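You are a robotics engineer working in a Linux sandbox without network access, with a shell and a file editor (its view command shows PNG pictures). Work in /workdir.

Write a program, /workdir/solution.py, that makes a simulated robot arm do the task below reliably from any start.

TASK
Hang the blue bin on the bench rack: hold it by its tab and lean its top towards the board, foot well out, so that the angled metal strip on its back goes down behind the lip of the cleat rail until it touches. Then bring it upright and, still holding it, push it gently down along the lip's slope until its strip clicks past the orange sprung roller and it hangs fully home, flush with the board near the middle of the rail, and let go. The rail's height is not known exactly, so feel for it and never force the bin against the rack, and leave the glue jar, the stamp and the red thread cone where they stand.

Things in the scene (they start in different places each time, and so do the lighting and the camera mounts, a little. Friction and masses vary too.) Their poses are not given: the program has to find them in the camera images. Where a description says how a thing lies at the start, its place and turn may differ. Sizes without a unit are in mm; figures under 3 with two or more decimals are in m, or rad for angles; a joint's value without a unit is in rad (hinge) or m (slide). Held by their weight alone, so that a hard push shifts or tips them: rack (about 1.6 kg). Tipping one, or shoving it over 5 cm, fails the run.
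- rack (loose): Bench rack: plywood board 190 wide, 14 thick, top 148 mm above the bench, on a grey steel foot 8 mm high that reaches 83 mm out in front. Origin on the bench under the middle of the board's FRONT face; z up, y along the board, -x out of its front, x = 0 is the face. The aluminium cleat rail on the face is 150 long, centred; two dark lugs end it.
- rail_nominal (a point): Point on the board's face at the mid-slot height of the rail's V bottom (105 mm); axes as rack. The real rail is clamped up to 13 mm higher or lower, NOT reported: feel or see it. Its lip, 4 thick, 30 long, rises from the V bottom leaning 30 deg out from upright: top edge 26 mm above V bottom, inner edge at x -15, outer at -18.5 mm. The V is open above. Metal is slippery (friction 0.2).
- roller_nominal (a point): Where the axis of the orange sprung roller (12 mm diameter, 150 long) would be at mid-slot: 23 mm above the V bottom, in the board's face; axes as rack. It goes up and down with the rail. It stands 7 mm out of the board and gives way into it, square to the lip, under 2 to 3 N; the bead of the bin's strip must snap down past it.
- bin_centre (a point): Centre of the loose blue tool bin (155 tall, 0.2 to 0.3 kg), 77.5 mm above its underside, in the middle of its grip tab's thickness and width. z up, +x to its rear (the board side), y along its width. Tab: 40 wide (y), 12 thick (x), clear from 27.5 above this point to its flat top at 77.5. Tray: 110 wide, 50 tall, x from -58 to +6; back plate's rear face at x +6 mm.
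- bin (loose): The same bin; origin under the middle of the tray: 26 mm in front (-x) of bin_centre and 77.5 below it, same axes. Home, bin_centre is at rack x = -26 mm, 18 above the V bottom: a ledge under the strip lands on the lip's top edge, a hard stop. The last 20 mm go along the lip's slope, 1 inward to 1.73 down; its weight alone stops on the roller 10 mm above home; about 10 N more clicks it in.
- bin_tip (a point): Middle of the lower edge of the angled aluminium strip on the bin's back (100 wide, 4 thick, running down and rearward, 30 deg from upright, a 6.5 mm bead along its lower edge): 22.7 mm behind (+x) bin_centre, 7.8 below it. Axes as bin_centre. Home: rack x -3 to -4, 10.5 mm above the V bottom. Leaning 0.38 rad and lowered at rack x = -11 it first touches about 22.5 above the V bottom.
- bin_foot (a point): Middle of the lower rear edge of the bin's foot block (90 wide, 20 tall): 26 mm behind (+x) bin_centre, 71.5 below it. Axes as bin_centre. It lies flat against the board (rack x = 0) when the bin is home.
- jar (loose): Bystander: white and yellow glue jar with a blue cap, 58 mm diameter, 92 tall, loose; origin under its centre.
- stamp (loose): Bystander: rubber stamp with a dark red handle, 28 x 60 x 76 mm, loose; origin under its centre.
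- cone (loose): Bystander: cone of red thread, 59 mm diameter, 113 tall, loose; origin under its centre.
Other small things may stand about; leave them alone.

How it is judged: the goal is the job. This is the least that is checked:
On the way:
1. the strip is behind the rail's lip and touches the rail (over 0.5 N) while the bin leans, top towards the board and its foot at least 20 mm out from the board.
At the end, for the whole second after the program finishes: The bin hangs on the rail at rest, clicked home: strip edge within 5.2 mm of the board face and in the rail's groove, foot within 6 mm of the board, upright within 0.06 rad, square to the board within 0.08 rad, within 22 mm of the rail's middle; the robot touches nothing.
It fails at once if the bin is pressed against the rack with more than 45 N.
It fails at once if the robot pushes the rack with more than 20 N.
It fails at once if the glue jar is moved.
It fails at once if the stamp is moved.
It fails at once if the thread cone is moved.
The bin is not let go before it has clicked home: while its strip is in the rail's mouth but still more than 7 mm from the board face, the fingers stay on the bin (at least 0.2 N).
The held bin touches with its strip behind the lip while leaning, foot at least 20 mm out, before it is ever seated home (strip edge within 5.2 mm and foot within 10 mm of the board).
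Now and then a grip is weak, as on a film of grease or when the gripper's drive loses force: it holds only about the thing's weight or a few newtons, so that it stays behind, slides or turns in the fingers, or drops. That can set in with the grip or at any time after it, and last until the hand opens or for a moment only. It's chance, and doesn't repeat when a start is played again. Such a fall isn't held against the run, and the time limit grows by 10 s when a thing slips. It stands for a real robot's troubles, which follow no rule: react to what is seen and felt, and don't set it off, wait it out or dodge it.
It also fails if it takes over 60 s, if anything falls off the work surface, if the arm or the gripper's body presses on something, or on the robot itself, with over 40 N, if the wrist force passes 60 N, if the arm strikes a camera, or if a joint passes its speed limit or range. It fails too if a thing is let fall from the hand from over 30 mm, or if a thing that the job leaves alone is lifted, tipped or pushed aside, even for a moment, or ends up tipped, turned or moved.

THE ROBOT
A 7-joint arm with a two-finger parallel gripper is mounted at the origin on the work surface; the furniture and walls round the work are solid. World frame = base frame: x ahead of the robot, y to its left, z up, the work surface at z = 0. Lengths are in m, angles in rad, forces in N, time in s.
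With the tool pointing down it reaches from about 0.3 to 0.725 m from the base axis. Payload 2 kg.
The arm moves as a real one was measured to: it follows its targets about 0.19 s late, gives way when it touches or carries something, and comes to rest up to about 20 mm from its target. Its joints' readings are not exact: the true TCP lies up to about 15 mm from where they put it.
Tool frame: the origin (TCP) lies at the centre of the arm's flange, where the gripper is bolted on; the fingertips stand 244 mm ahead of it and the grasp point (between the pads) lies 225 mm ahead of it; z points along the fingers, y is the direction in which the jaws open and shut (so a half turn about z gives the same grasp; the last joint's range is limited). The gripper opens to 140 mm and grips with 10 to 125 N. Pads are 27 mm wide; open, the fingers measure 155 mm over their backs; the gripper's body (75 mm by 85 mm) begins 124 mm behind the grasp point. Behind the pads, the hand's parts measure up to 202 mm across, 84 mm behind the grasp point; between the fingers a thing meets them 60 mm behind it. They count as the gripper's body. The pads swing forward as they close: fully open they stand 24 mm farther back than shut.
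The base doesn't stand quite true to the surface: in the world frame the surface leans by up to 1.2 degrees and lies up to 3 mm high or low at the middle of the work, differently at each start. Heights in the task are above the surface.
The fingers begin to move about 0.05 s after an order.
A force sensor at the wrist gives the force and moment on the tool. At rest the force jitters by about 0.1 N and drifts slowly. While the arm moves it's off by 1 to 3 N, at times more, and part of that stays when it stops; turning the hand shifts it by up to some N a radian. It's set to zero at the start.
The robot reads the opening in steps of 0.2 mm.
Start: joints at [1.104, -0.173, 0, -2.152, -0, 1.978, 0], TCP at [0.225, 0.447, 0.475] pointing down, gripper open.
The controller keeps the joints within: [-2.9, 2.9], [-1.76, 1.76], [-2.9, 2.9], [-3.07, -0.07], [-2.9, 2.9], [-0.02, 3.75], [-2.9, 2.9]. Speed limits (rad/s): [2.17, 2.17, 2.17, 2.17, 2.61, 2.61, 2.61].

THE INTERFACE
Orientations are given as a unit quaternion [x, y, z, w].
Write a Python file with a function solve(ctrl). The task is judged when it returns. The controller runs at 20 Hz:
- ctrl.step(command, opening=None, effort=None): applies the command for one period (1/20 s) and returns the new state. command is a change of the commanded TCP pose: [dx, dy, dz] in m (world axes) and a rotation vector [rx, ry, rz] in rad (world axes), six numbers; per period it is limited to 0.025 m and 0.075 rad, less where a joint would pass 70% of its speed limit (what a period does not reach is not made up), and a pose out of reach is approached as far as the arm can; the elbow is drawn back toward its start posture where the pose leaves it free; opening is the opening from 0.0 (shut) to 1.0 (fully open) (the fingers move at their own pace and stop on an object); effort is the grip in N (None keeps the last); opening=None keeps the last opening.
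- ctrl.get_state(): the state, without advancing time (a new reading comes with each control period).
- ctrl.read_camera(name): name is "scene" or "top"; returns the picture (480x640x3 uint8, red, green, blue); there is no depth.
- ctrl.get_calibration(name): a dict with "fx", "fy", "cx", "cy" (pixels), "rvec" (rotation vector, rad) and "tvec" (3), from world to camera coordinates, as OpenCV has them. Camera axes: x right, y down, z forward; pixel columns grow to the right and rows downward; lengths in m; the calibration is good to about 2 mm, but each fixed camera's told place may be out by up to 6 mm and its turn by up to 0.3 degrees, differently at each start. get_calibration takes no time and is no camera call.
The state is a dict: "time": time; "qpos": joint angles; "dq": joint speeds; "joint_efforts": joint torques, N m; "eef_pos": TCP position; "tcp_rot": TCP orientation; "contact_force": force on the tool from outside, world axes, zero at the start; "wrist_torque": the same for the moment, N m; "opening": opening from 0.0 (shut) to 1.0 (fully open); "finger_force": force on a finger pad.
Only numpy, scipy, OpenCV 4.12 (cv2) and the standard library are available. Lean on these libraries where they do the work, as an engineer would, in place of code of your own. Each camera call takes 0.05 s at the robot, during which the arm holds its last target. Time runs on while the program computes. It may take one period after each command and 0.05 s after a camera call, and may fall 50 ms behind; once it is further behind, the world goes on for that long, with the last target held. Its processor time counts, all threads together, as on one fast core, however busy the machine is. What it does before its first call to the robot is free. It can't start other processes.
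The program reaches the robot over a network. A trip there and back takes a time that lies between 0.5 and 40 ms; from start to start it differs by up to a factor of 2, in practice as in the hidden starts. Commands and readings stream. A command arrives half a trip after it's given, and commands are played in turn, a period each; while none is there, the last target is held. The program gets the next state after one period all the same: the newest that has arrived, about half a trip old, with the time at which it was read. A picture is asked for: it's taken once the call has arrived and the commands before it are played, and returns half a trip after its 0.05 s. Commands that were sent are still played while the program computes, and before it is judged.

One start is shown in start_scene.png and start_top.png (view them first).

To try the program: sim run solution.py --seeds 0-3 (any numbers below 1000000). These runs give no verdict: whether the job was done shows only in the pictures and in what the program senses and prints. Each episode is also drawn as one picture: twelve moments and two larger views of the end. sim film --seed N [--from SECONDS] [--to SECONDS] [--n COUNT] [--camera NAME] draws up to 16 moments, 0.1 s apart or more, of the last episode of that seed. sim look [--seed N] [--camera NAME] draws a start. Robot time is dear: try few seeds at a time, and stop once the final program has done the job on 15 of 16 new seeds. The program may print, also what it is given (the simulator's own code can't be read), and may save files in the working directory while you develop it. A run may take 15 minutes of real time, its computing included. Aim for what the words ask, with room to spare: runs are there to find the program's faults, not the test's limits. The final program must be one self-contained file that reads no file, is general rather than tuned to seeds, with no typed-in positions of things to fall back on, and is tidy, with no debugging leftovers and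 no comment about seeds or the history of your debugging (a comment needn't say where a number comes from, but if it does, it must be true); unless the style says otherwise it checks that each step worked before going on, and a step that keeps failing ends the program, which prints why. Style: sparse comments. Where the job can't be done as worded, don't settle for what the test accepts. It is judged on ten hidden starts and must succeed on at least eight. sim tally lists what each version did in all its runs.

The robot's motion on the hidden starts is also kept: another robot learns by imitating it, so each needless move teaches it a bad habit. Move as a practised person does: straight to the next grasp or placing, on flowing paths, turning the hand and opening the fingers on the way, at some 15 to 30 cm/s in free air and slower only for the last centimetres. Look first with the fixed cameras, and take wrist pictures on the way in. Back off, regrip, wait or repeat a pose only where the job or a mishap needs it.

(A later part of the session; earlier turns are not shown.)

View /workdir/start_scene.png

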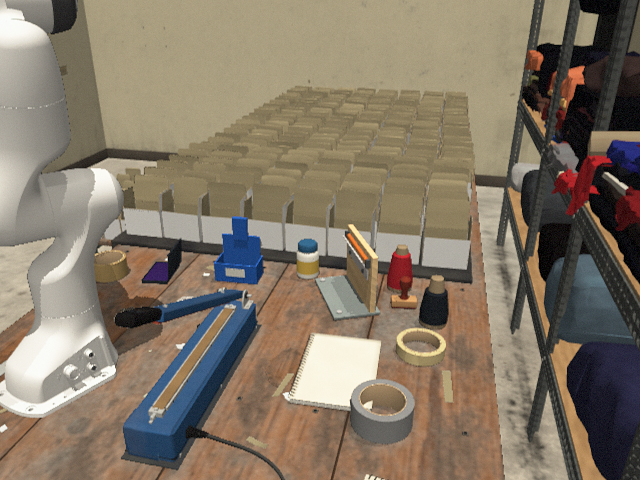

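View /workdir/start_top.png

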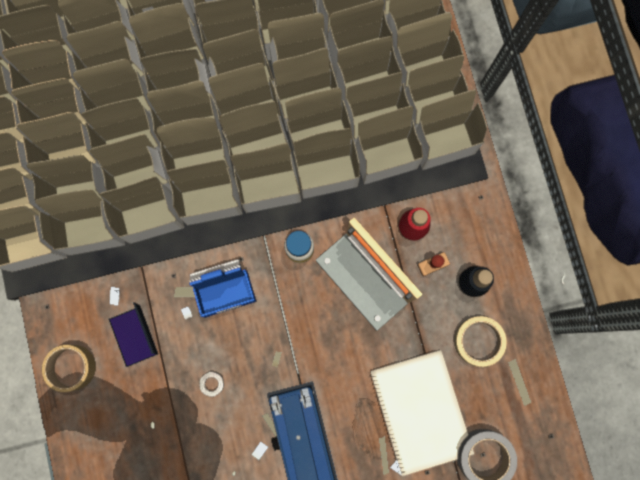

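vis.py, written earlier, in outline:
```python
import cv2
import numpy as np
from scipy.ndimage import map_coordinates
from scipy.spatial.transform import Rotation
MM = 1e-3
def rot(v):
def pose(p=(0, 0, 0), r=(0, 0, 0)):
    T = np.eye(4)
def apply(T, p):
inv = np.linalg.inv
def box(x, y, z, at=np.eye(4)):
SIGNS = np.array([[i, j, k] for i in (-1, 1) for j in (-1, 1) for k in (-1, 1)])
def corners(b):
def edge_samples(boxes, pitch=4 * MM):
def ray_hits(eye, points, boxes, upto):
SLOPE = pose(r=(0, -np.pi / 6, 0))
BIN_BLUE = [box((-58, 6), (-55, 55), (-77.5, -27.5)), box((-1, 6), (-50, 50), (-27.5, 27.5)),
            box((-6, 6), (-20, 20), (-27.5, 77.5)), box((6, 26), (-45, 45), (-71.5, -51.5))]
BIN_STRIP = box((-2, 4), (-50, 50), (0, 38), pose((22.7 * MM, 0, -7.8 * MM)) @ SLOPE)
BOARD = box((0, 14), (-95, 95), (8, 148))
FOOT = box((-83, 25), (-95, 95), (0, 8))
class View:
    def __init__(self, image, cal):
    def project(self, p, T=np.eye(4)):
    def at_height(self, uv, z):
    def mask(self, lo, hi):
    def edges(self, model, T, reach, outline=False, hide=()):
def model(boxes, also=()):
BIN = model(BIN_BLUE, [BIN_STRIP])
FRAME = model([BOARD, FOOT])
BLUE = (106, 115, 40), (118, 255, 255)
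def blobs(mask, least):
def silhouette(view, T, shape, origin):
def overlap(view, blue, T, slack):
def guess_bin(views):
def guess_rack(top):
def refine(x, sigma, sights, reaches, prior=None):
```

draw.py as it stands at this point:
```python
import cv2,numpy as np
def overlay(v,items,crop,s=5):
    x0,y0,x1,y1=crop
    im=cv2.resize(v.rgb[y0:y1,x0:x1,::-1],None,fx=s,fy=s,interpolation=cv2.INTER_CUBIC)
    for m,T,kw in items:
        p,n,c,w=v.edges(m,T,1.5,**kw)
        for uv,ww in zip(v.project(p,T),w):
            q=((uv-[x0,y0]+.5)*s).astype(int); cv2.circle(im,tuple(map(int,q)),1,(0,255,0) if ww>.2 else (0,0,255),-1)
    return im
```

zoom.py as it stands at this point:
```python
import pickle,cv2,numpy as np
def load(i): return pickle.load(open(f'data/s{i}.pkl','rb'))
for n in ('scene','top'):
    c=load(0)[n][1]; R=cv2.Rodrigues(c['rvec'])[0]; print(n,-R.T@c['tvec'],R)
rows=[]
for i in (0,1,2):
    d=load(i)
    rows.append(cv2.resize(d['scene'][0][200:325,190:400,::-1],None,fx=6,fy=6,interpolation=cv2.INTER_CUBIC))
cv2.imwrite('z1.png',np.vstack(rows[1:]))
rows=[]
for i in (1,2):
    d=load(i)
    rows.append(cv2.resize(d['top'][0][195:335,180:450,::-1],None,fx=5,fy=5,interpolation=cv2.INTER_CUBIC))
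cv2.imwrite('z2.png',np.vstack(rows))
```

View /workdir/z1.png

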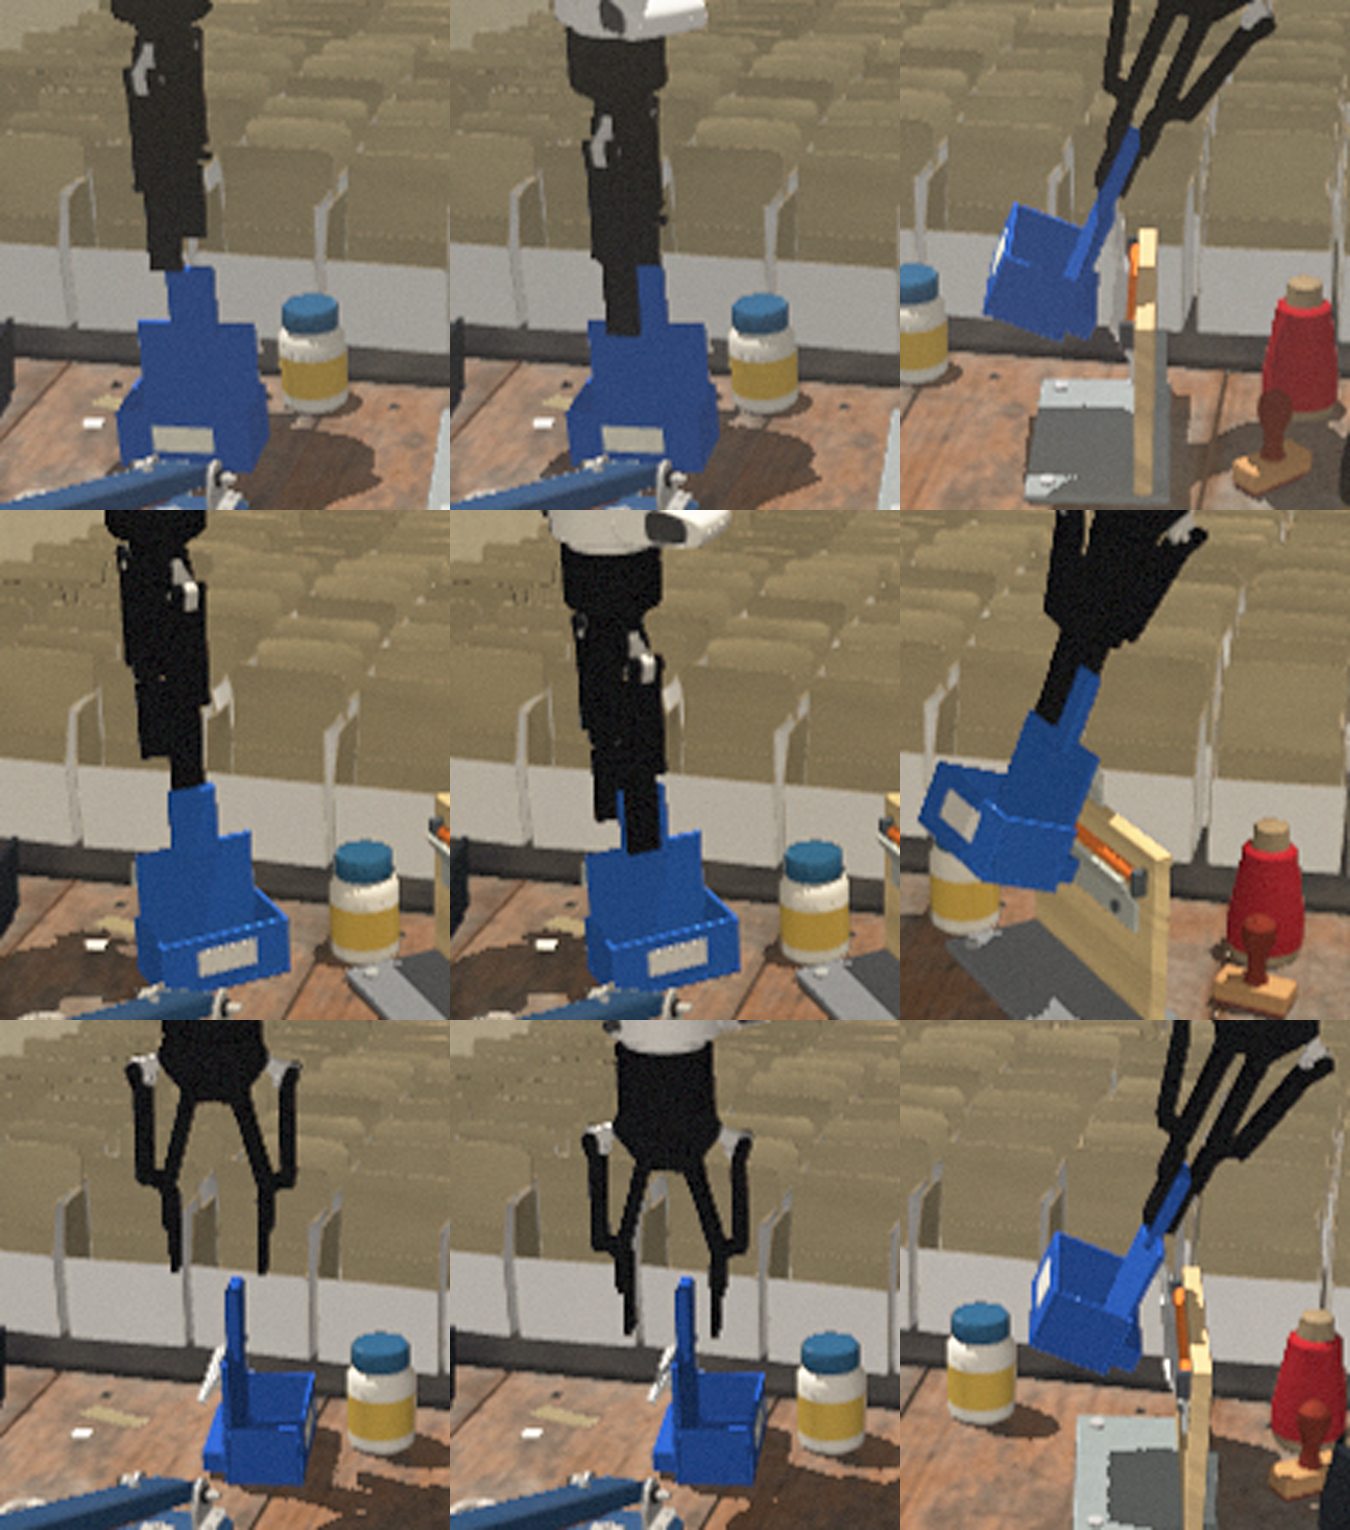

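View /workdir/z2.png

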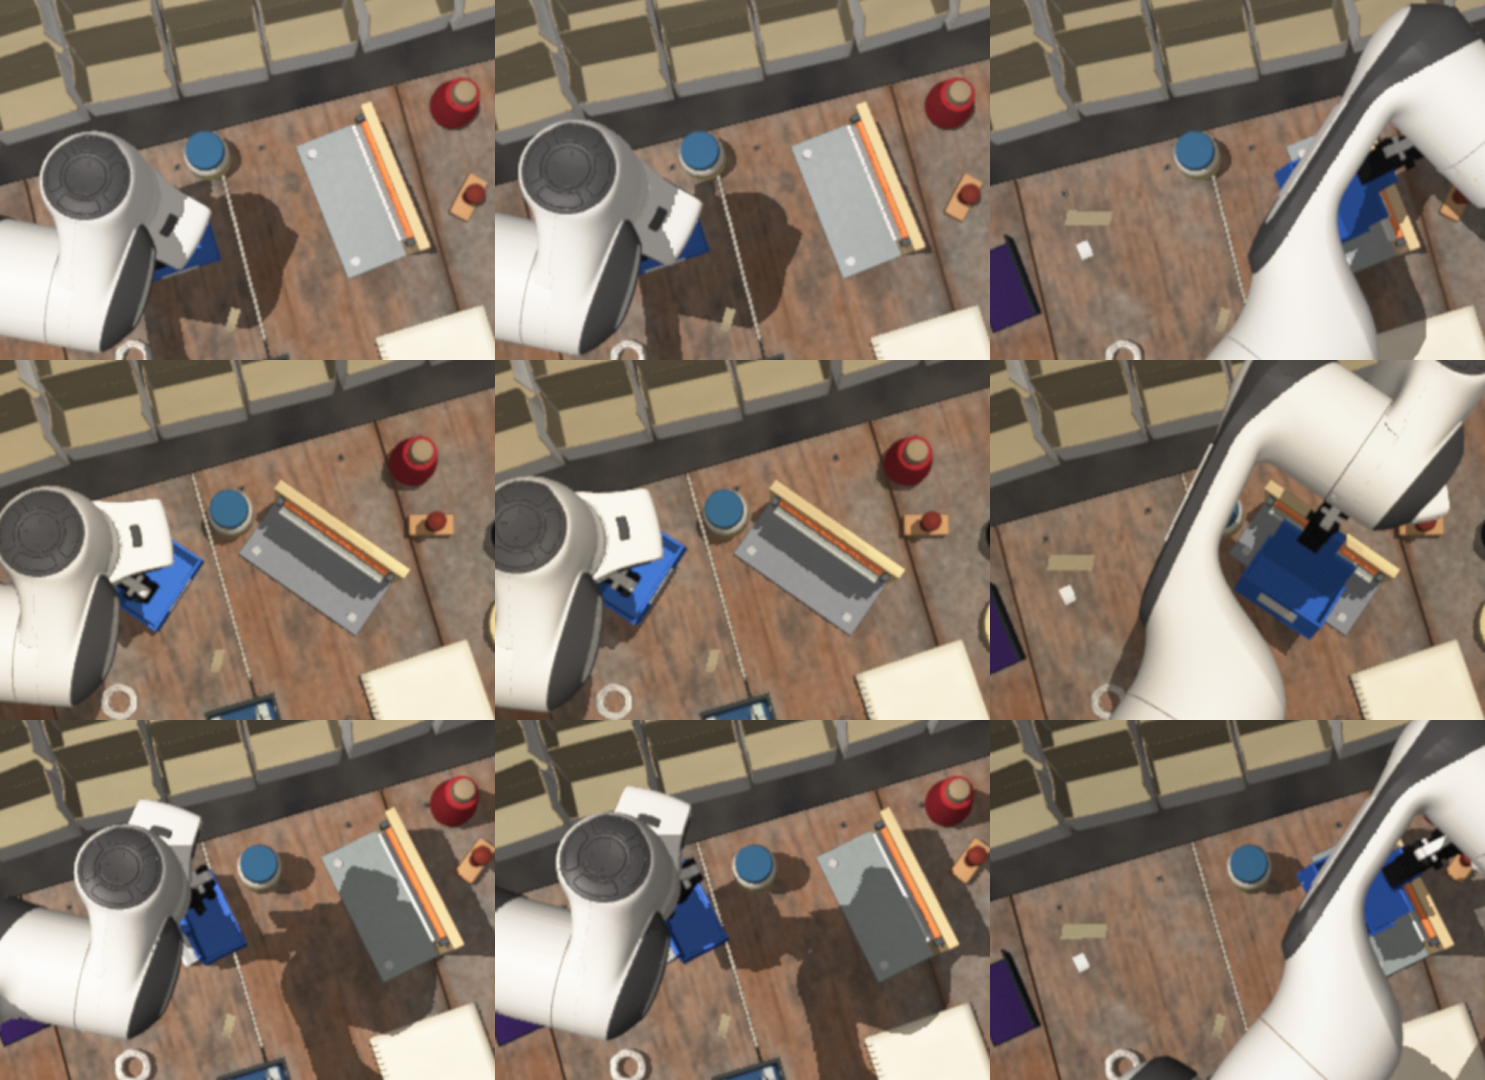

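```bash
cd /workdir; cat > kin.py <<'E'
from vis import *
DH=[(0,.333,0),(0,0,-1),(0,.316,1),(.0825,0,1),(-.0825,.384,-1),(0,0,1),(.088,.107,1)]
Q0=np.array([1.104,-.173,0,-2.152,0,1.978,0])
def frames(q):
    T=np.eye(4);out=[]
    for (a,d,al),t in zip(DH,q):
        ca,sa=(1,0) if al==0 else (0,al); c,s=np.cos(t),np.sin(t)
        T=T@np.array([[c,-s,0,a],[s*ca,c*ca,-sa,-sa*d],[s*sa,c*sa,ca,ca*d],[0,0,0,1]]); out.append(T)
    return np.array(out)
def jac(F,p=None):
    p=F[-1,:3,3] if p is None else p
    z=F[:,:3,2]; return np.vstack([np.cross(z,p-F[:,:3,3]).T,z.T])
def logv(R): return cv2.Rodrigues(R)[0].ravel()
def diff(A,B): return np.r_[A[:3,3]-B[:3,3],logv(A[:3,:3]@B[:3,:3].T)]
def ik(q,T,null=.05):
    for k in range(3):
        F=frames(q);J=jac(F);P=np.linalg.pinv(J)
        q=q+P@diff(T,F[-1])+(null*(np.eye(7)-P@J)@(Q0-q) if k==0 else 0)
    return q
def tcp(s):
    T=np.eye(4);T[:3,:3]=Rotation.from_quat(s['tcp_rot']).as_matrix();T[:3,3]=s['eef_pos'];return T
E
cat > t4.py <<'E'
from kin import *
import pickle
import matplotlib
E
cat > t4.py <<'E'
from kin import *
import pickle
np.set_printoptions(precision=3,suppress=True,linewidth=190)
for f in (86,71,122):
    L=pickle.load(open(f'data/e1_{f}.pkl','rb'))
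    s=L['steps'][200][1]; print(diff(frames(s['qpos'])[-1],tcp(s)))
    T0=tcp(L['shots'][0][1]); off=inv(T0)@frames(Q0)[-1]; d0=diff(frames(Q0)[-1],T0)
    q=Q0.copy()
    for k,(T,s) in enumerate(L['steps']):
        T=T.copy(); T[:3,3]+=d0[:3]; T[:3,:3]=T[:3,:3]@off[:3,:3]
        q=ik(q,T)
        if f==71 and k%6==0 or k%40==0: print(k,(q-s['qpos']),s['dq'],s['joint_efforts'].round(1))
    print(s['qpos'])
E
python3 t4.py
```

```text
[ 0.  0. -0.  0.  0.  0.]
0 [-0.    -0.003 -0.    -0.001 -0.    -0.     0.001] [-0.    -0.001  0.    -0.003  0.003 -0.001 -0.001] [ -0.1 -26.5  -0.3  24.1   0.6   2.6  -0. ]
40 [-0.064  0.022 -0.054  0.009 -0.042  0.034  0.137] [-0.552  0.024 -0.151 -0.009 -0.052  0.099  0.452] [ -0.9 -13.1   2.   23.6  -0.3   3.2   0.5]
80 [ 0.242  0.001 -0.228  0.033 -0.066 -0.001  0.09 ] [-0.073  0.048  0.069  0.057  0.064  0.02   0.016] [ -1.5 -20.6   2.2  25.1   1.3   3.2   0.5]
120 [ 0.36  -0.011 -0.361 -0.022 -0.092  0.042  0.058] [-0.03   0.131  0.03  -0.14   0.     0.232  0.001] [ -1.6 -23.5   1.2  22.9   1.2   3.3  -0.4]
160 [ 0.411 -0.039 -0.413 -0.01  -0.109  0.013  0.067] [-0.02   0.001  0.018 -0.001  0.007  0.001 -0.006] [ -1.5 -24.    1.   22.    1.2   3.2  -0.6]
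200 [ 0.422 -0.098 -0.393  0.077 -0.15  -0.145  0.116] [-0.017 -0.239  0.018  0.291 -0.002 -0.524 -0.   ] [ -1.5 -25.8   0.8  26.    0.7   2.   -0.2]
240 [ 0.465  0.049 -0.485  0.11  -0.072 -0.077  0.157] [-0.162  0.254 -0.093  0.257  0.    -0.144  0.304] [ -1.6 -23.7  -0.8  26.9   1.3   1.8   0.5]
280 [ 0.31   0.156 -0.545  0.139  0.318 -0.147 -0.09 ] [-0.124  0.239  0.067  0.364  0.025 -0.162  0.202] [ -1.  -48.8  -0.3  25.8   2.    0.6   0.5]
320 [ 0.356  0.092 -0.594  0.067  0.303 -0.106 -0.13 ] [-0.027  0.002  0.039 -0.001 -0.029 -0.003  0.012] [ -1.7 -49.6   1.4  25.8   0.5   0.7   0.6]
360 [ 0.399  0.079 -0.65   0.042  0.329 -0.086 -0.146] [-0.009 -0.002  0.016 -0.001 -0.006 -0.001  0.007] [ -1.7 -50.3   2.2  25.1   0.5   1.4   0.6]
400 [ 0.435  0.046 -0.683 -0.007  0.326 -0.083 -0.154] [ 0.001  0.     0.005 -0.001 -0.001 -0.004  0.007] [ -1.6 -52.1   2.5  24.1   0.6   0.9   0.6]
[-0.76   0.585  0.047 -1.128  0.151  1.382  2.05 ]
[-0. -0. -0.  0.  0.  0.]
0 [-0.    -0.003 -0.    -0.001 -0.    -0.     0.001] [ 0.    -0.003  0.003  0.001  0.001 -0.001  0.   ] [ -0.4 -26.   -0.6  24.2   0.7   2.7  -0. ]
6 [-0.019 -0.042 -0.009 -0.043 -0.003  0.007  0.034] [-0.001  0.001 -0.064 -0.041  0.001  0.001  0.014] [ -2.3 -27.7  -1.9  23.7   0.6   2.7   0.6]
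12 [-0.041 -0.098 -0.015 -0.095 -0.014  0.019  0.069] [-0.155 -0.207 -0.101 -0.245  0.003 -0.002  0.193] [ -2.  -28.   -1.4  24.    0.1   2.9   0.5]
18 [-0.056 -0.113 -0.024 -0.111 -0.034  0.028  0.09 ] [-0.267 -0.335 -0.138 -0.357 -0.054  0.009  0.278] [ -1.7 -24.   -0.8  23.8  -0.3   3.1   0.5]
24 [-0.071 -0.103 -0.036 -0.097 -0.045  0.027  0.095] [-0.392 -0.323 -0.163 -0.341 -0.109  0.025  0.293] [ -1.5 -20.   -0.   23.9  -0.3   3.1   0.5]
30 [-0.075 -0.071 -0.05  -0.064 -0.054  0.027  0.095] [-0.494 -0.217 -0.19  -0.237 -0.13   0.037  0.256] [ -1.2 -16.6   1.   23.8  -0.3   3.2   0.5]
36 [-0.057 -0.025 -0.067 -0.024 -0.059  0.029  0.095] [-0.525 -0.03  -0.191 -0.081 -0.106  0.085  0.203] [ -1.  -14.9   1.9  23.7  -0.3   3.2   0.5]
40 [-0.031  0.009 -0.08   0.004 -0.059  0.03   0.097] [-0.495  0.01  -0.181 -0.018 -0.069  0.094  0.179] [ -0.8 -13.2   2.5  23.7  -0.3   3.2   0.5]
42 [-0.015  0.029 -0.087  0.019 -0.058  0.029  0.097] [-0.478  0.057 -0.164  0.004 -0.045  0.13   0.167] [ -0.7 -12.6   2.8  23.9  -0.3   3.2   0.5]
48 [ 0.043  0.061 -0.112  0.063 -0.056  0.012  0.096] [-0.369  0.23  -0.102  0.122  0.002  0.121  0.146] [ -0.6 -14.1   3.1  25.5  -0.    3.2   0.5]
54 [ 0.105  0.046 -0.139  0.06  -0.046  0.002  0.087] [-0.261  0.249 -0.019  0.177  0.001  0.064  0.108] [ -0.6 -16.8   3.   25.    1.    3.2   0.5]
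60 [ 0.158  0.006 -0.155  0.033 -0.049 -0.006  0.076] [-0.117  0.127 -0.002  0.089  0.044  0.013  0.004] [ -0.6 -19.    4.   24.9   1.3   3.2   0.5]
66 [ 0.192 -0.012 -0.178  0.022 -0.063 -0.007  0.078] [-0.098  0.011  0.114  0.001  0.039  0.002  0.   ] [ -1.1 -19.2   3.5  25.1   1.3   3.2   0.5]
72 [ 0.224 -0.014 -0.212  0.022 -0.073 -0.007  0.078] [-0.1    0.006  0.092  0.001  0.026  0.     0.001] [ -1.2 -19.4   3.2  25.    1.3   3.2   0.3]
78 [ 0.257 -0.001 -0.243  0.038 -0.073 -0.005  0.088] [-0.089  0.029  0.084  0.031  0.059  0.02   0.001] [ -1.2 -19.5   2.9  25.4   1.3   3.2   0.3]
80 [ 0.267 -0.004 -0.252  0.035 -0.079 -0.006  0.089] [-0.087  0.054  0.083  0.06   0.062  0.013 -0.002] [ -1.1 -19.7   2.8  25.1   1.3   3.2   0.4]
84 [ 0.285 -0.014 -0.27   0.025 -0.088 -0.007  0.09 ] [-0.076  0.031  0.079  0.022  0.026 -0.001 -0.   ] [ -1.2 -20.4   2.7  25.    1.3   3.2   0.3]
90 [ 0.309 -0.019 -0.294  0.023 -0.095 -0.008  0.09 ] [-0.07   0.003  0.066  0.001  0.018  0.002  0.002] [ -1.2 -20.6   2.5  25.2   1.3   3.2   0.2]
96 [ 0.33  -0.019 -0.315  0.024 -0.1   -0.008  0.087] [-0.056 -0.003  0.061 -0.001  0.023  0.003  0.001] [ -1.2 -20.6   2.4  25.2   1.3   3.3  -0. ]
102 [ 0.349 -0.02  -0.333  0.024 -0.106 -0.008  0.087] [-0.057  0.008  0.057  0.001  0.017  0.001  0.   ] [ -1.1 -20.7   2.2  25.3   1.3   3.2  -0.1]
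108 [ 0.367 -0.017 -0.354  0.014 -0.111  0.005  0.085] [-0.028  0.007  0.028  0.     0.008  0.009 -0.001] [ -1.2 -20.6   2.1  24.9   1.3   3.2  -0.2]
114 [ 0.381 -0.006 -0.377 -0.03  -0.111  0.055  0.072] [-0.04   0.124  0.034 -0.101  0.001  0.213  0.001] [ -1.2 -20.5   1.9  22.3   1.3   3.1  -0.4]
120 [ 0.395 -0.017 -0.398 -0.021 -0.106  0.038  0.062] [-0.04   0.13   0.03  -0.143  0.002  0.237 -0.02 ] [ -1.2 -22.9   1.7  23.1   1.3   3.3  -0.5]
126 [ 0.408 -0.037 -0.409 -0.003 -0.108  0.007  0.066] [-0.038 -0.001  0.034  0.001  0.01   0.004 -0.009] [ -1.2 -23.1   1.6  22.5   1.2   3.2  -0.5]
132 [ 0.419 -0.037 -0.421 -0.003 -0.11   0.006  0.067] [-0.036  0.001  0.036 -0.     0.011  0.    -0.005] [ -1.2 -23.1   1.5  22.4   1.3   3.2  -0.5]
138 [ 0.429 -0.041 -0.433 -0.008 -0.112  0.014  0.063] [-0.028  0.001  0.002 -0.002  0.066  0.046 -0.104] [ -1.2 -23.1   1.5  22.    1.2   3.2  -0.5]
144 [ 0.436 -0.04  -0.437 -0.007 -0.12   0.009  0.075] [-0.024 -0.003  0.03   0.001  0.006  0.006 -0.006] [ -1.1 -23.1   1.5  22.1   1.3   3.3  -0.5]
150 [ 0.443 -0.042 -0.444 -0.009 -0.123  0.01   0.078] [-0.024  0.001  0.025 -0.003  0.006  0.003 -0.003] [ -1.2 -23.1   1.4  22.1   1.2   3.3  -0.6]
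156 [ 0.449 -0.043 -0.45  -0.009 -0.125  0.009  0.079] [-0.022 -0.001  0.025 -0.008  0.003  0.01  -0.006] [ -1.2 -23.3   1.4  22.1   1.2   3.2  -0.5]
160 [ 0.453 -0.043 -0.454 -0.008 -0.126  0.008  0.08 ] [-0.022  0.002  0.026  0.002  0.005  0.001 -0.008] [ -1.2 -23.3   1.4  22.1   1.2   3.2  -0.5]
162 [ 0.455 -0.043 -0.456 -0.008 -0.127  0.008  0.08 ] [-0.022  0.002  0.016 -0.002  0.008  0.002 -0.005] [ -1.2 -23.3   1.4  22.1   1.2   3.2  -0.6]
168 [ 0.46  -0.043 -0.462 -0.008 -0.129  0.008  0.082] [-0.019 -0.006  0.013 -0.005  0.015  0.01  -0.013] [ -1.1 -23.3   1.4  22.1   1.3   3.2  -0.5]
174 [ 0.465 -0.042 -0.466 -0.007 -0.131  0.005  0.084] [-0.016  0.001  0.016  0.001  0.001 -0.001 -0.001] [ -1.1 -23.2   1.3  22.1   1.2   3.1  -0.5]
180 [ 0.469 -0.042 -0.471 -0.007 -0.131  0.005  0.084] [-0.011 -0.     0.012 -0.002  0.     0.    -0.002] [ -1.1 -23.3   1.3  22.    1.2   3.1  -0.5]
186 [ 0.473 -0.042 -0.475 -0.007 -0.132  0.005  0.085] [-0.014 -0.001  0.011 -0.002 -0.     0.001 -0.   ] [ -1.2 -23.2   1.3  22.1   1.2   3.1  -0.6]
192 [ 0.473 -0.074 -0.467  0.019 -0.145 -0.052  0.099] [-0.007 -0.001  0.014 -0.005  0.003 -0.005 -0.003] [ -1.2 -25.3   1.2  24.1   1.2   2.7  -0.5]
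198 [ 0.471 -0.113 -0.443  0.074 -0.162 -0.15   0.124] [-0.014 -0.199  0.022  0.24  -0.002 -0.449  0.002] [ -1.2 -26.9   1.2  26.6   1.    2.1  -0.3]
200 [ 0.472 -0.106 -0.437  0.079 -0.165 -0.151  0.13 ] [-0.017 -0.24   0.02   0.296  0.001 -0.526 -0.003] [ -1.2 -25.5   1.2  26.2   0.9   2.   -0.2]
204 [ 0.477 -0.08  -0.429  0.073 -0.166 -0.124  0.137] [-0.013 -0.194  0.02   0.287 -0.002 -0.457 -0.002] [ -1.2 -22.9   1.2  25.8   0.9   1.9  -0.1]
210 [ 0.483 -0.052 -0.432  0.03  -0.167 -0.058  0.139] [-0.005 -0.021  0.012  0.065 -0.003 -0.081 -0.001] [ -1.2 -21.7   1.2  25.8   0.9   1.9  -0.1]
216 [ 0.487 -0.052 -0.436  0.027 -0.168 -0.052  0.14 ] [-0.009 -0.001  0.006 -0.002  0.002 -0.001  0.002] [ -1.2 -22.2   1.2  26.6   0.9   2.   -0.1]
222 [ 0.49  -0.052 -0.44   0.028 -0.168 -0.052  0.141] [-0.004 -0.004  0.004  0.002  0.    -0.001  0.001] [ -1.2 -22.2   1.2  26.6   0.9   2.   -0.1]
228 [ 0.485 -0.031 -0.451  0.048 -0.165 -0.063  0.173] [-0.063  0.003 -0.     0.002 -0.001 -0.025 -0.003] [ -1.7 -21.5   0.5  27.1   0.9   2.    0.5]
234 [ 0.493  0.008 -0.477  0.081 -0.155 -0.076  0.203] [-0.142  0.111 -0.003  0.115  0.    -0.09   0.255] [ -1.3 -21.    0.1  27.1   0.3   2.    0.5]
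240 [ 0.516  0.036 -0.518  0.104 -0.131 -0.085  0.201] [-0.171  0.226 -0.021  0.227 -0.007 -0.143  0.398] [ -1.3 -23.   -0.6  27.   -0.3   1.8   0.5]
246 [ 0.542  0.065 -0.562  0.124 -0.079 -0.092  0.175] [-0.166  0.295 -0.067  0.322 -0.029 -0.196  0.497] [ -1.  -25.7  -0.3  26.7  -0.3   1.7   0.5]
252 [ 0.566  0.102 -0.614  0.143 -0.003 -0.098  0.126] [-0.151  0.353 -0.082  0.404  0.001 -0.238  0.548] [ -0.9 -29.1  -0.1  26.6  -0.2   1.4   0.5]
258 [ 0.571  0.149 -0.659  0.159  0.097 -0.107  0.058] [-0.132  0.383 -0.083  0.468 -0.002 -0.265  0.557] [ -0.8 -32.8  -0.1  26.4   0.4   1.2   0.5]
264 [ 0.54   0.19  -0.68   0.169  0.202 -0.122 -0.012] [-0.123  0.387 -0.07   0.5    0.037 -0.276  0.517] [ -0.6 -36.7  -0.4  26.2   1.4   0.9   0.5]
270 [ 0.488  0.204 -0.671  0.167  0.263 -0.131 -0.061] [-0.117  0.353 -0.043  0.485  0.087 -0.258  0.428] [ -0.5 -40.4  -0.8  26.    1.3   0.7   0.5]
276 [ 0.447  0.185 -0.649  0.141  0.286 -0.124 -0.098] [-0.103  0.273 -0.     0.387  0.064 -0.197  0.301] [ -0.4 -43.4  -1.1  25.9   1.4   0.6   0.5]
280 [ 0.436  0.157 -0.634  0.106  0.284 -0.108 -0.122] [-0.066  0.185  0.001  0.267  0.038 -0.129  0.178] [ -0.4 -44.9  -0.8  25.9   1.4   0.5   0.5]
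282 [ 0.437  0.141 -0.628  0.084  0.279 -0.097 -0.134] [-0.042  0.131  0.003  0.185  0.015 -0.085  0.113] [ -0.3 -45.4  -0.4  25.8   1.4   0.5   0.5]
288 [ 0.435  0.119 -0.617  0.058  0.271 -0.083 -0.143] [-0.028  0.006  0.036  0.023 -0.001 -0.013  0.017] [ -0.8 -45.5   0.   25.9   1.3   0.5   0.6]
294 [ 0.439  0.116 -0.621  0.055  0.267 -0.081 -0.145] [-0.037  0.001  0.049 -0.002 -0.001  0.001  0.01 ] [ -0.8 -45.4   0.1  25.8   1.    0.5   0.5]
300 [ 0.429  0.126 -0.625  0.091  0.284 -0.113 -0.131] [-0.044  0.023  0.046  0.094 -0.    -0.118  0.071] [ -0.8 -45.8   0.3  26.3   1.3   0.5   0.6]
306 [ 0.436  0.118 -0.631  0.063  0.28  -0.086 -0.144] [-0.035  0.011  0.038  0.046  0.003 -0.028  0.018] [ -0.8 -45.    0.6  25.4   1.4   0.4   0.6]
312 [ 0.442  0.113 -0.637  0.058  0.278 -0.083 -0.146] [-0.026  0.009  0.033  0.006  0.     0.001  0.007] [ -0.8 -45.8   0.7  25.8   1.2   0.5   0.6]
318 [ 0.447  0.111 -0.643  0.058  0.281 -0.084 -0.147] [-0.025  0.     0.034  0.002  0.001 -0.001  0.009] [ -0.8 -45.7   0.8  25.8   1.3   0.4   0.6]
320 [ 0.449  0.111 -0.646  0.058  0.281 -0.084 -0.148] [-0.027 -0.001  0.032  0.001 -0.     0.002  0.007] [ -0.8 -45.7   0.8  25.8   1.3   0.5   0.6]
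324 [ 0.453  0.111 -0.65   0.057  0.28  -0.084 -0.149] [-0.024 -0.001  0.025  0.001  0.001 -0.     0.006] [ -0.8 -45.7   0.9  25.8   1.1   0.5   0.6]
330 [ 0.46   0.11  -0.657  0.053  0.279 -0.079 -0.151] [-0.01   0.004  0.016 -0.     0.001 -0.001  0.003] [ -0.8 -45.6   1.   25.6   1.1   0.5   0.6]
336 [ 0.466  0.107 -0.662  0.045  0.279 -0.072 -0.152] [-0.016  0.014  0.023 -0.003  0.002 -0.001  0.004] [ -0.8 -45.8   1.1  25.4   0.9   0.7   0.6]
342 [ 0.472  0.104 -0.668  0.037  0.28  -0.064 -0.154] [-0.013  0.009  0.017 -0.002  0.001 -0.     0.007] [ -0.8 -45.9   1.2  25.1   0.8   0.9   0.5]
348 [ 0.478  0.101 -0.673  0.03   0.28  -0.058 -0.156] [-0.012  0.009  0.014  0.001 -0.003  0.003  0.002] [ -0.8 -46.    1.3  24.8   0.8   1.1   0.6]
354 [ 0.482  0.099 -0.677  0.03   0.28  -0.058 -0.157] [-0.011  0.002  0.014  0.003  0.003  0.001  0.002] [ -0.8 -46.1   1.3  24.8   0.7   1.2   0.6]
360 [ 0.483  0.099 -0.681  0.037  0.28  -0.064 -0.157] [-0.01  -0.002  0.014 -0.003 -0.001  0.004  0.002] [ -0.8 -46.6   1.4  25.2   0.6   1.1   0.5]
366 [ 0.484  0.099 -0.684  0.045  0.28  -0.072 -0.157] [-0.006 -0.003  0.009  0.003  0.002  0.    -0.   ] [ -0.8 -47.3   1.4  25.9   0.6   0.9   0.6]
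372 [ 0.483  0.099 -0.686  0.048  0.28  -0.079 -0.157] [-0.006 -0.     0.008  0.021 -0.001 -0.001  0.002] [ -0.8 -47.3   1.5  25.8   0.5   0.6   0.6]
378 [ 0.484  0.098 -0.688  0.046  0.279 -0.082 -0.158] [-0.001  0.002  0.008  0.018  0.002 -0.016  0.003] [ -0.8 -47.2   1.5  25.7   0.5   0.4   0.6]
384 [ 0.487  0.096 -0.69   0.041  0.278 -0.079 -0.158] [-0.006 -0.001  0.009  0.003  0.001  0.001  0.001] [ -0.8 -47.2   1.5  25.8   0.5   0.4   0.6]
390 [ 0.497  0.084 -0.695  0.022  0.273 -0.072 -0.157] [-0.003  0.001  0.01   0.001 -0.001 -0.001  0.002] [ -0.8 -47.7   1.5  25.2   0.4   0.5   0.6]
396 [ 0.509  0.072 -0.702  0.003  0.268 -0.065 -0.157] [-0.006 -0.     0.007 -0.001 -0.004  0.001  0.006] [ -0.8 -48.2   1.6  24.5   0.4   0.5   0.6]
400 [ 0.517  0.065 -0.707 -0.009  0.265 -0.061 -0.158] [-0.002 -0.002  0.003 -0.     0.001 -0.001  0.005] [ -0.8 -48.6   1.6  24.2   0.4   0.5   0.6]
402 [ 0.521  0.061 -0.71  -0.015  0.264 -0.058 -0.158] [-0.002 -0.001  0.002  0.001 -0.    -0.003  0.002] [ -0.8 -48.7   1.6  24.    0.4   0.5   0.6]
408 [ 0.526  0.062 -0.715 -0.016  0.265 -0.058 -0.159] [-0.001 -0.007  0.002 -0.011 -0.001 -0.001  0.001] [ -0.8 -48.7   1.6  23.9   0.4   0.5   0.6]
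414 [ 0.524  0.07  -0.717 -0.005  0.269 -0.061 -0.16 ] [-0.002 -0.003  0.003  0.     0.002  0.002  0.002] [ -0.7 -48.6   1.6  24.    0.3   0.5   0.6]
420 [ 0.516  0.082 -0.715  0.013  0.275 -0.069 -0.162] [ 0.    -0.001 -0.001 -0.004  0.003  0.003  0.001] [ -0.8 -48.1   1.6  24.6   0.4   0.5   0.6]
426 [ 0.506  0.094 -0.711  0.032  0.279 -0.076 -0.162] [-0.003  0.003  0.003 -0.001 -0.002  0.001 -0.001] [ -0.8 -47.5   1.6  25.2   0.4   0.5   0.6]
432 [ 0.497  0.103 -0.705  0.048  0.282 -0.082 -0.162] [-0.002  0.002 -0.001  0.005  0.001  0.     0.001] [ -0.8 -47.    1.6  25.8   0.3   0.5   0.6]
438 [ 0.495  0.102 -0.703  0.047  0.281 -0.081 -0.161] [-0.002 -0.003  0.004 -0.001  0.002 -0.001 -0.001] [ -0.8 -46.9   1.7  25.8   0.3   0.5   0.5]
[-0.588  0.447 -0.022 -1.33   0.035  1.411  1.596]
[ 0.  0. -0.  0.  0.  0.]
0 [-0.    -0.003 -0.    -0.001 -0.    -0.    -0.   ] [ 0.002 -0.001 -0.003 -0.001  0.002 -0.001  0.004] [ -0.1 -26.6  -0.3  24.1   0.7   2.6  -0.1]
40 [ 0.031  0.015 -0.15   0.029 -0.088  0.022 -0.026] [-0.455  0.036 -0.283 -0.    -0.077  0.149 -0.355] [ -0.9 -11.4   4.2  24.   -0.3   3.1  -0.6]
80 [ 0.395 -0.034 -0.38   0.037 -0.113 -0.009  0.064] [-0.127  0.063  0.104  0.066  0.062  0.02  -0.103] [ -1.6 -21.3   2.9  25.1   1.2   3.2  -0.5]
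120 [ 0.575 -0.039 -0.573 -0.02  -0.125  0.04   0.082] [-0.063  0.134  0.068 -0.135  0.026  0.221  0.003] [ -1.6 -25.5   1.3  23.    1.2   3.2  -0.5]
160 [ 0.644 -0.063 -0.642 -0.009 -0.145  0.012  0.092] [-0.028 -0.001  0.032 -0.001  0.005 -0.001 -0.006] [ -1.6 -26.1   1.   22.    1.2   3.2  -0.5]
200 [ 0.674 -0.144 -0.628  0.077 -0.218 -0.152  0.167] [-0.025 -0.237  0.022  0.284  0.002 -0.512  0.001] [ -1.6 -28.6   0.8  26.2   0.8   2.   -0.2]
240 [ 0.714  0.047 -0.722  0.126 -0.117 -0.1    0.297] [-0.212  0.281 -0.     0.302 -0.078 -0.215  0.975] [ -1.8 -26.5  -0.3  27.   -0.4   1.8   0.5]
280 [ 0.148  0.144 -0.41   0.184  0.323 -0.133  0.033] [-0.14   0.331  0.055  0.542  0.051 -0.203  0.462] [ -1.  -53.1  -0.7  25.4   2.    0.5   0.5]
320 [ 0.174  0.045 -0.409  0.053  0.279 -0.069 -0.038] [-0.024 -0.     0.046 -0.    -0.029 -0.001  0.012] [ -1.9 -53.9   1.6  25.1   0.6   0.8   0.6]
360 [ 0.225  0.028 -0.491  0.013  0.324 -0.042 -0.063] [-0.008  0.002  0.019  0.    -0.011  0.001  0.009] [ -1.9 -54.5   2.4  23.9   0.6   1.8   0.6]
400 [ 0.265 -0.018 -0.53  -0.062  0.326 -0.026 -0.079] [-0.001 -0.04   0.003 -0.073 -0.003  0.004  0.002] [ -1.9 -57.    2.8  23.4   0.6   1.9   0.6]
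[-0.802  0.778  0.048 -0.807  0.122  1.245  1.972]
```

```bash
cd /workdir; cat > toy.py <<'E'
from kin import *
import pickle
MASS=[4.97,.65,3.23,3.59,1.23,1.67,2.0]
COM=np.array([[0,0,-.05],[0,-.03,0],[.028,.039,-.067],[-.053,.104,.027],[-.012,.041,-.038],[.06,-.014,-.01],[0,0,.03]])
def mass(F):
    M=np.eye(7)*.1
    for i in range(7):
        J=jac(F,apply(F[i],COM[i])); J[:,i+1:]=0
        M+=MASS[i]*J[:3].T@J[:3]+.01*J[3:].T@J[3:]
    return M
def ikw(q,T):
    for k in range(2):
        F=frames(q);J=jac(F);P=np.linalg.pinv(J,1e-3)
        n=np.zeros(7); n[2]=-.15*q[2]
        q=q+P@diff(T,F[-1])+(np.eye(7)-P@J)@n
    return q
P0=np.r_[750,15,1,1,1,.6,1.2,1.,1.2,.8,.55,.52,.04]
class Toy:
    def __init__(s,P=P0,q=Q0):
        s.P=P;s.q=q.copy();s.dq=np.zeros(7);s.qc=q.copy();s.hist=[q.copy()]*3;s.F=np.zeros(3);s.lam=np.zeros(7);s.at=np.array([0,0,.3])
    def step(s,T):
        P=s.P; s.qc=ikw(s.qc,T); s.hist=s.hist[1:]+[s.qc]
        F=frames(s.q);J=jac(F);M=mass(F)
        K=P[2]*np.diag([40,30,50,25,35,25,10])+J.T@np.diag([P[0]]*3+[P[1]]*3)@J
        D=P[3]*np.diag([4,6,5,5,3,2,1])+P[4]*J.T@np.diag([37]*3+[2]*3)@J
        ext=jac(F,apply(F[-1],s.at))[:3].T@s.F
        h=.0125;A=M+h*D+h*h*K;Ai=np.linalg.inv(A);dg=np.diag(Ai);f=P[5:12]*h
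        for k in range(4):
            u=np.clip((k+1)/4-P[12]/.05,-1,1); qc=s.hist[1]+u*(s.hist[2]-s.hist[1]) if u>0 else s.hist[1]+u*(s.hist[1]-s.hist[0])
            v=Ai@(M@s.dq+h*(K@(qc-s.q)+ext)+s.lam)
            for it in range(3):
                for j in range(7):
                    n=min(max(s.lam[j]-v[j]/(dg[j]*1.05),-f[j]),f[j]) ; v+=Ai[:,j]*(n-s.lam[j]); s.lam[j]=n
            s.dq=v;s.q=s.q+h*v
        return frames(s.q)[-1]
if __name__=='__main__':
    from scipy.optimize import least_squares
    np.set_printoptions(precision=2,suppress=True,linewidth=190)
    Ls=[pickle.load(open(f'data/e1_{f}.pkl','rb')) for f in (71,122)]
    def res(z):
        out=[]
        for L in Ls:
            T0=tcp(L['shots'][0][1]); off=inv(T0)@frames(Q0)[-1]; d0=diff(frames(Q0)[-1],T0); t=Toy(P0*np.exp(z))
            for k,(T,s) in enumerate(L['steps']):
                T=T.copy(); T[:3,3]+=d0[:3]; T[:3,:3]=T[:3,:3]@off[:3,:3]
                t.F=np.array([0,0,-2.4*(k>192)-.5])
                out.append(diff(t.step(T),tcp(s))*[1e3,1e3,1e3,250,250,100])
        return np.r_[np.ravel(out),z*5]
    r=res(np.zeros(13)); print(r[:-13].reshape(-1,6).std(0))
    o=least_squares(lambda z:res(z-1),np.ones(13),diff_step=.03,max_nfev=8,loss='soft_l1'); print(P0*np.exp(o.x-1),o.fun[:-13].reshape(-1,6).std(0))
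    np.save('data/P.npy',P0*np.exp(o.x-1))
E
time OMP_NUM_THREADS=1 python3 toy.py
```

```text
[2.54 6.46 3.98 2.01 2.01 2.  ]
[277.05  11.44   0.86   1.06   0.91   0.78   0.61   0.46   0.81   0.44   0.7    0.49   0.05] [1.08 0.86 1.29 2.06 1.34 1.36]

real	1m15.284s
user	1m15.004s
sys	0m0.068s
```

```bash
cd /workdir; cat > t5.py <<'E'
from vis import *
from draw import *
import pickle
exec(open('exp1_body.py').read().split('def logv')[0])
np.set_printoptions(precision=1,suppress=True,linewidth=170)
LIP=box((-4,0),(-75,75),(0,30),SLOPE)
RB=[LIP,box((-12,0),(75,83),(12,34)),box((-12,0),(-83,-75),(12,34)),box((-6.5,0),(-75,75),(18,28)),box((-4,0),(-75,75),(-24,0))]
rows=[]
for i in range(8):
    d=pickle.load(open(f'data/s{i}.pkl','rb'))
    views=[View(*d[n]) for n in ('top','scene')]
    B,R,cams=survey(views)
    for v,c in zip(views,cams): v.T=c
    v=views[1]; M=model(RB)
    sc=[]
    for h in np.arange(90,121,2):
        T=R@pose((0,0,h*MM)); p,n,c,w=v.edges(M,T,.75,hide=[(pose((0,0,-h*MM))@BOARD[0],BOARD[1])])
        sc.append((w*np.exp(-(((v.project(p,T)*n).sum(1)-c)/.5)**2)).mean()*100)
    h=90+2*np.argmax(sc); print(i,h,np.array(sc).round())
    T=R@pose((0,0,h*MM)); u=v.project(np.zeros(3),T).astype(int)
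    crop=(u[0]-25,u[1]-30,u[0]+25,u[1]+25)
    rows.append(np.vstack([overlay(v,[],crop,8),overlay(v,[(M,T,dict(hide=[(pose((0,0,-h*MM))@BOARD[0],BOARD[1])]))],crop,8)]))
cv2.imwrite('z1.png',np.vstack([np.hstack(rows[:4]),np.hstack(rows[4:])]))
E
python3 t5.py
```

View /workdir/z1.png

```text
0 114 [18. 20. 21. 21. 23. 24. 27. 30. 30. 32. 32. 34. 36. 35. 30. 26.]
1 102 [18. 26. 26. 27. 27. 35. 44. 32. 24. 36. 25. 15. 25. 25. 23. 27.]
2 110 [18. 17. 19. 21. 23. 26. 28. 31. 33. 35. 37. 34. 33. 31. 29. 26.]
3 96 [24. 24. 32. 37. 26. 20. 25. 27. 22. 15. 14. 17. 19. 20. 22. 24.]
4 108 [26. 25. 26. 27. 29. 30. 32. 34. 37. 38. 38. 35. 32. 31. 32. 30.]
5 116 [18. 20. 21. 21. 21. 20. 21. 22. 23. 24. 27. 31. 36. 37. 35. 31.]
6 120 [12. 14. 18. 23. 27. 24. 20. 18. 22. 27. 27. 26. 27. 29. 34. 37.]
7 116 [12. 15. 20. 24. 24. 22. 20. 19. 21. 23. 26. 29. 29. 31. 30. 30.]
```

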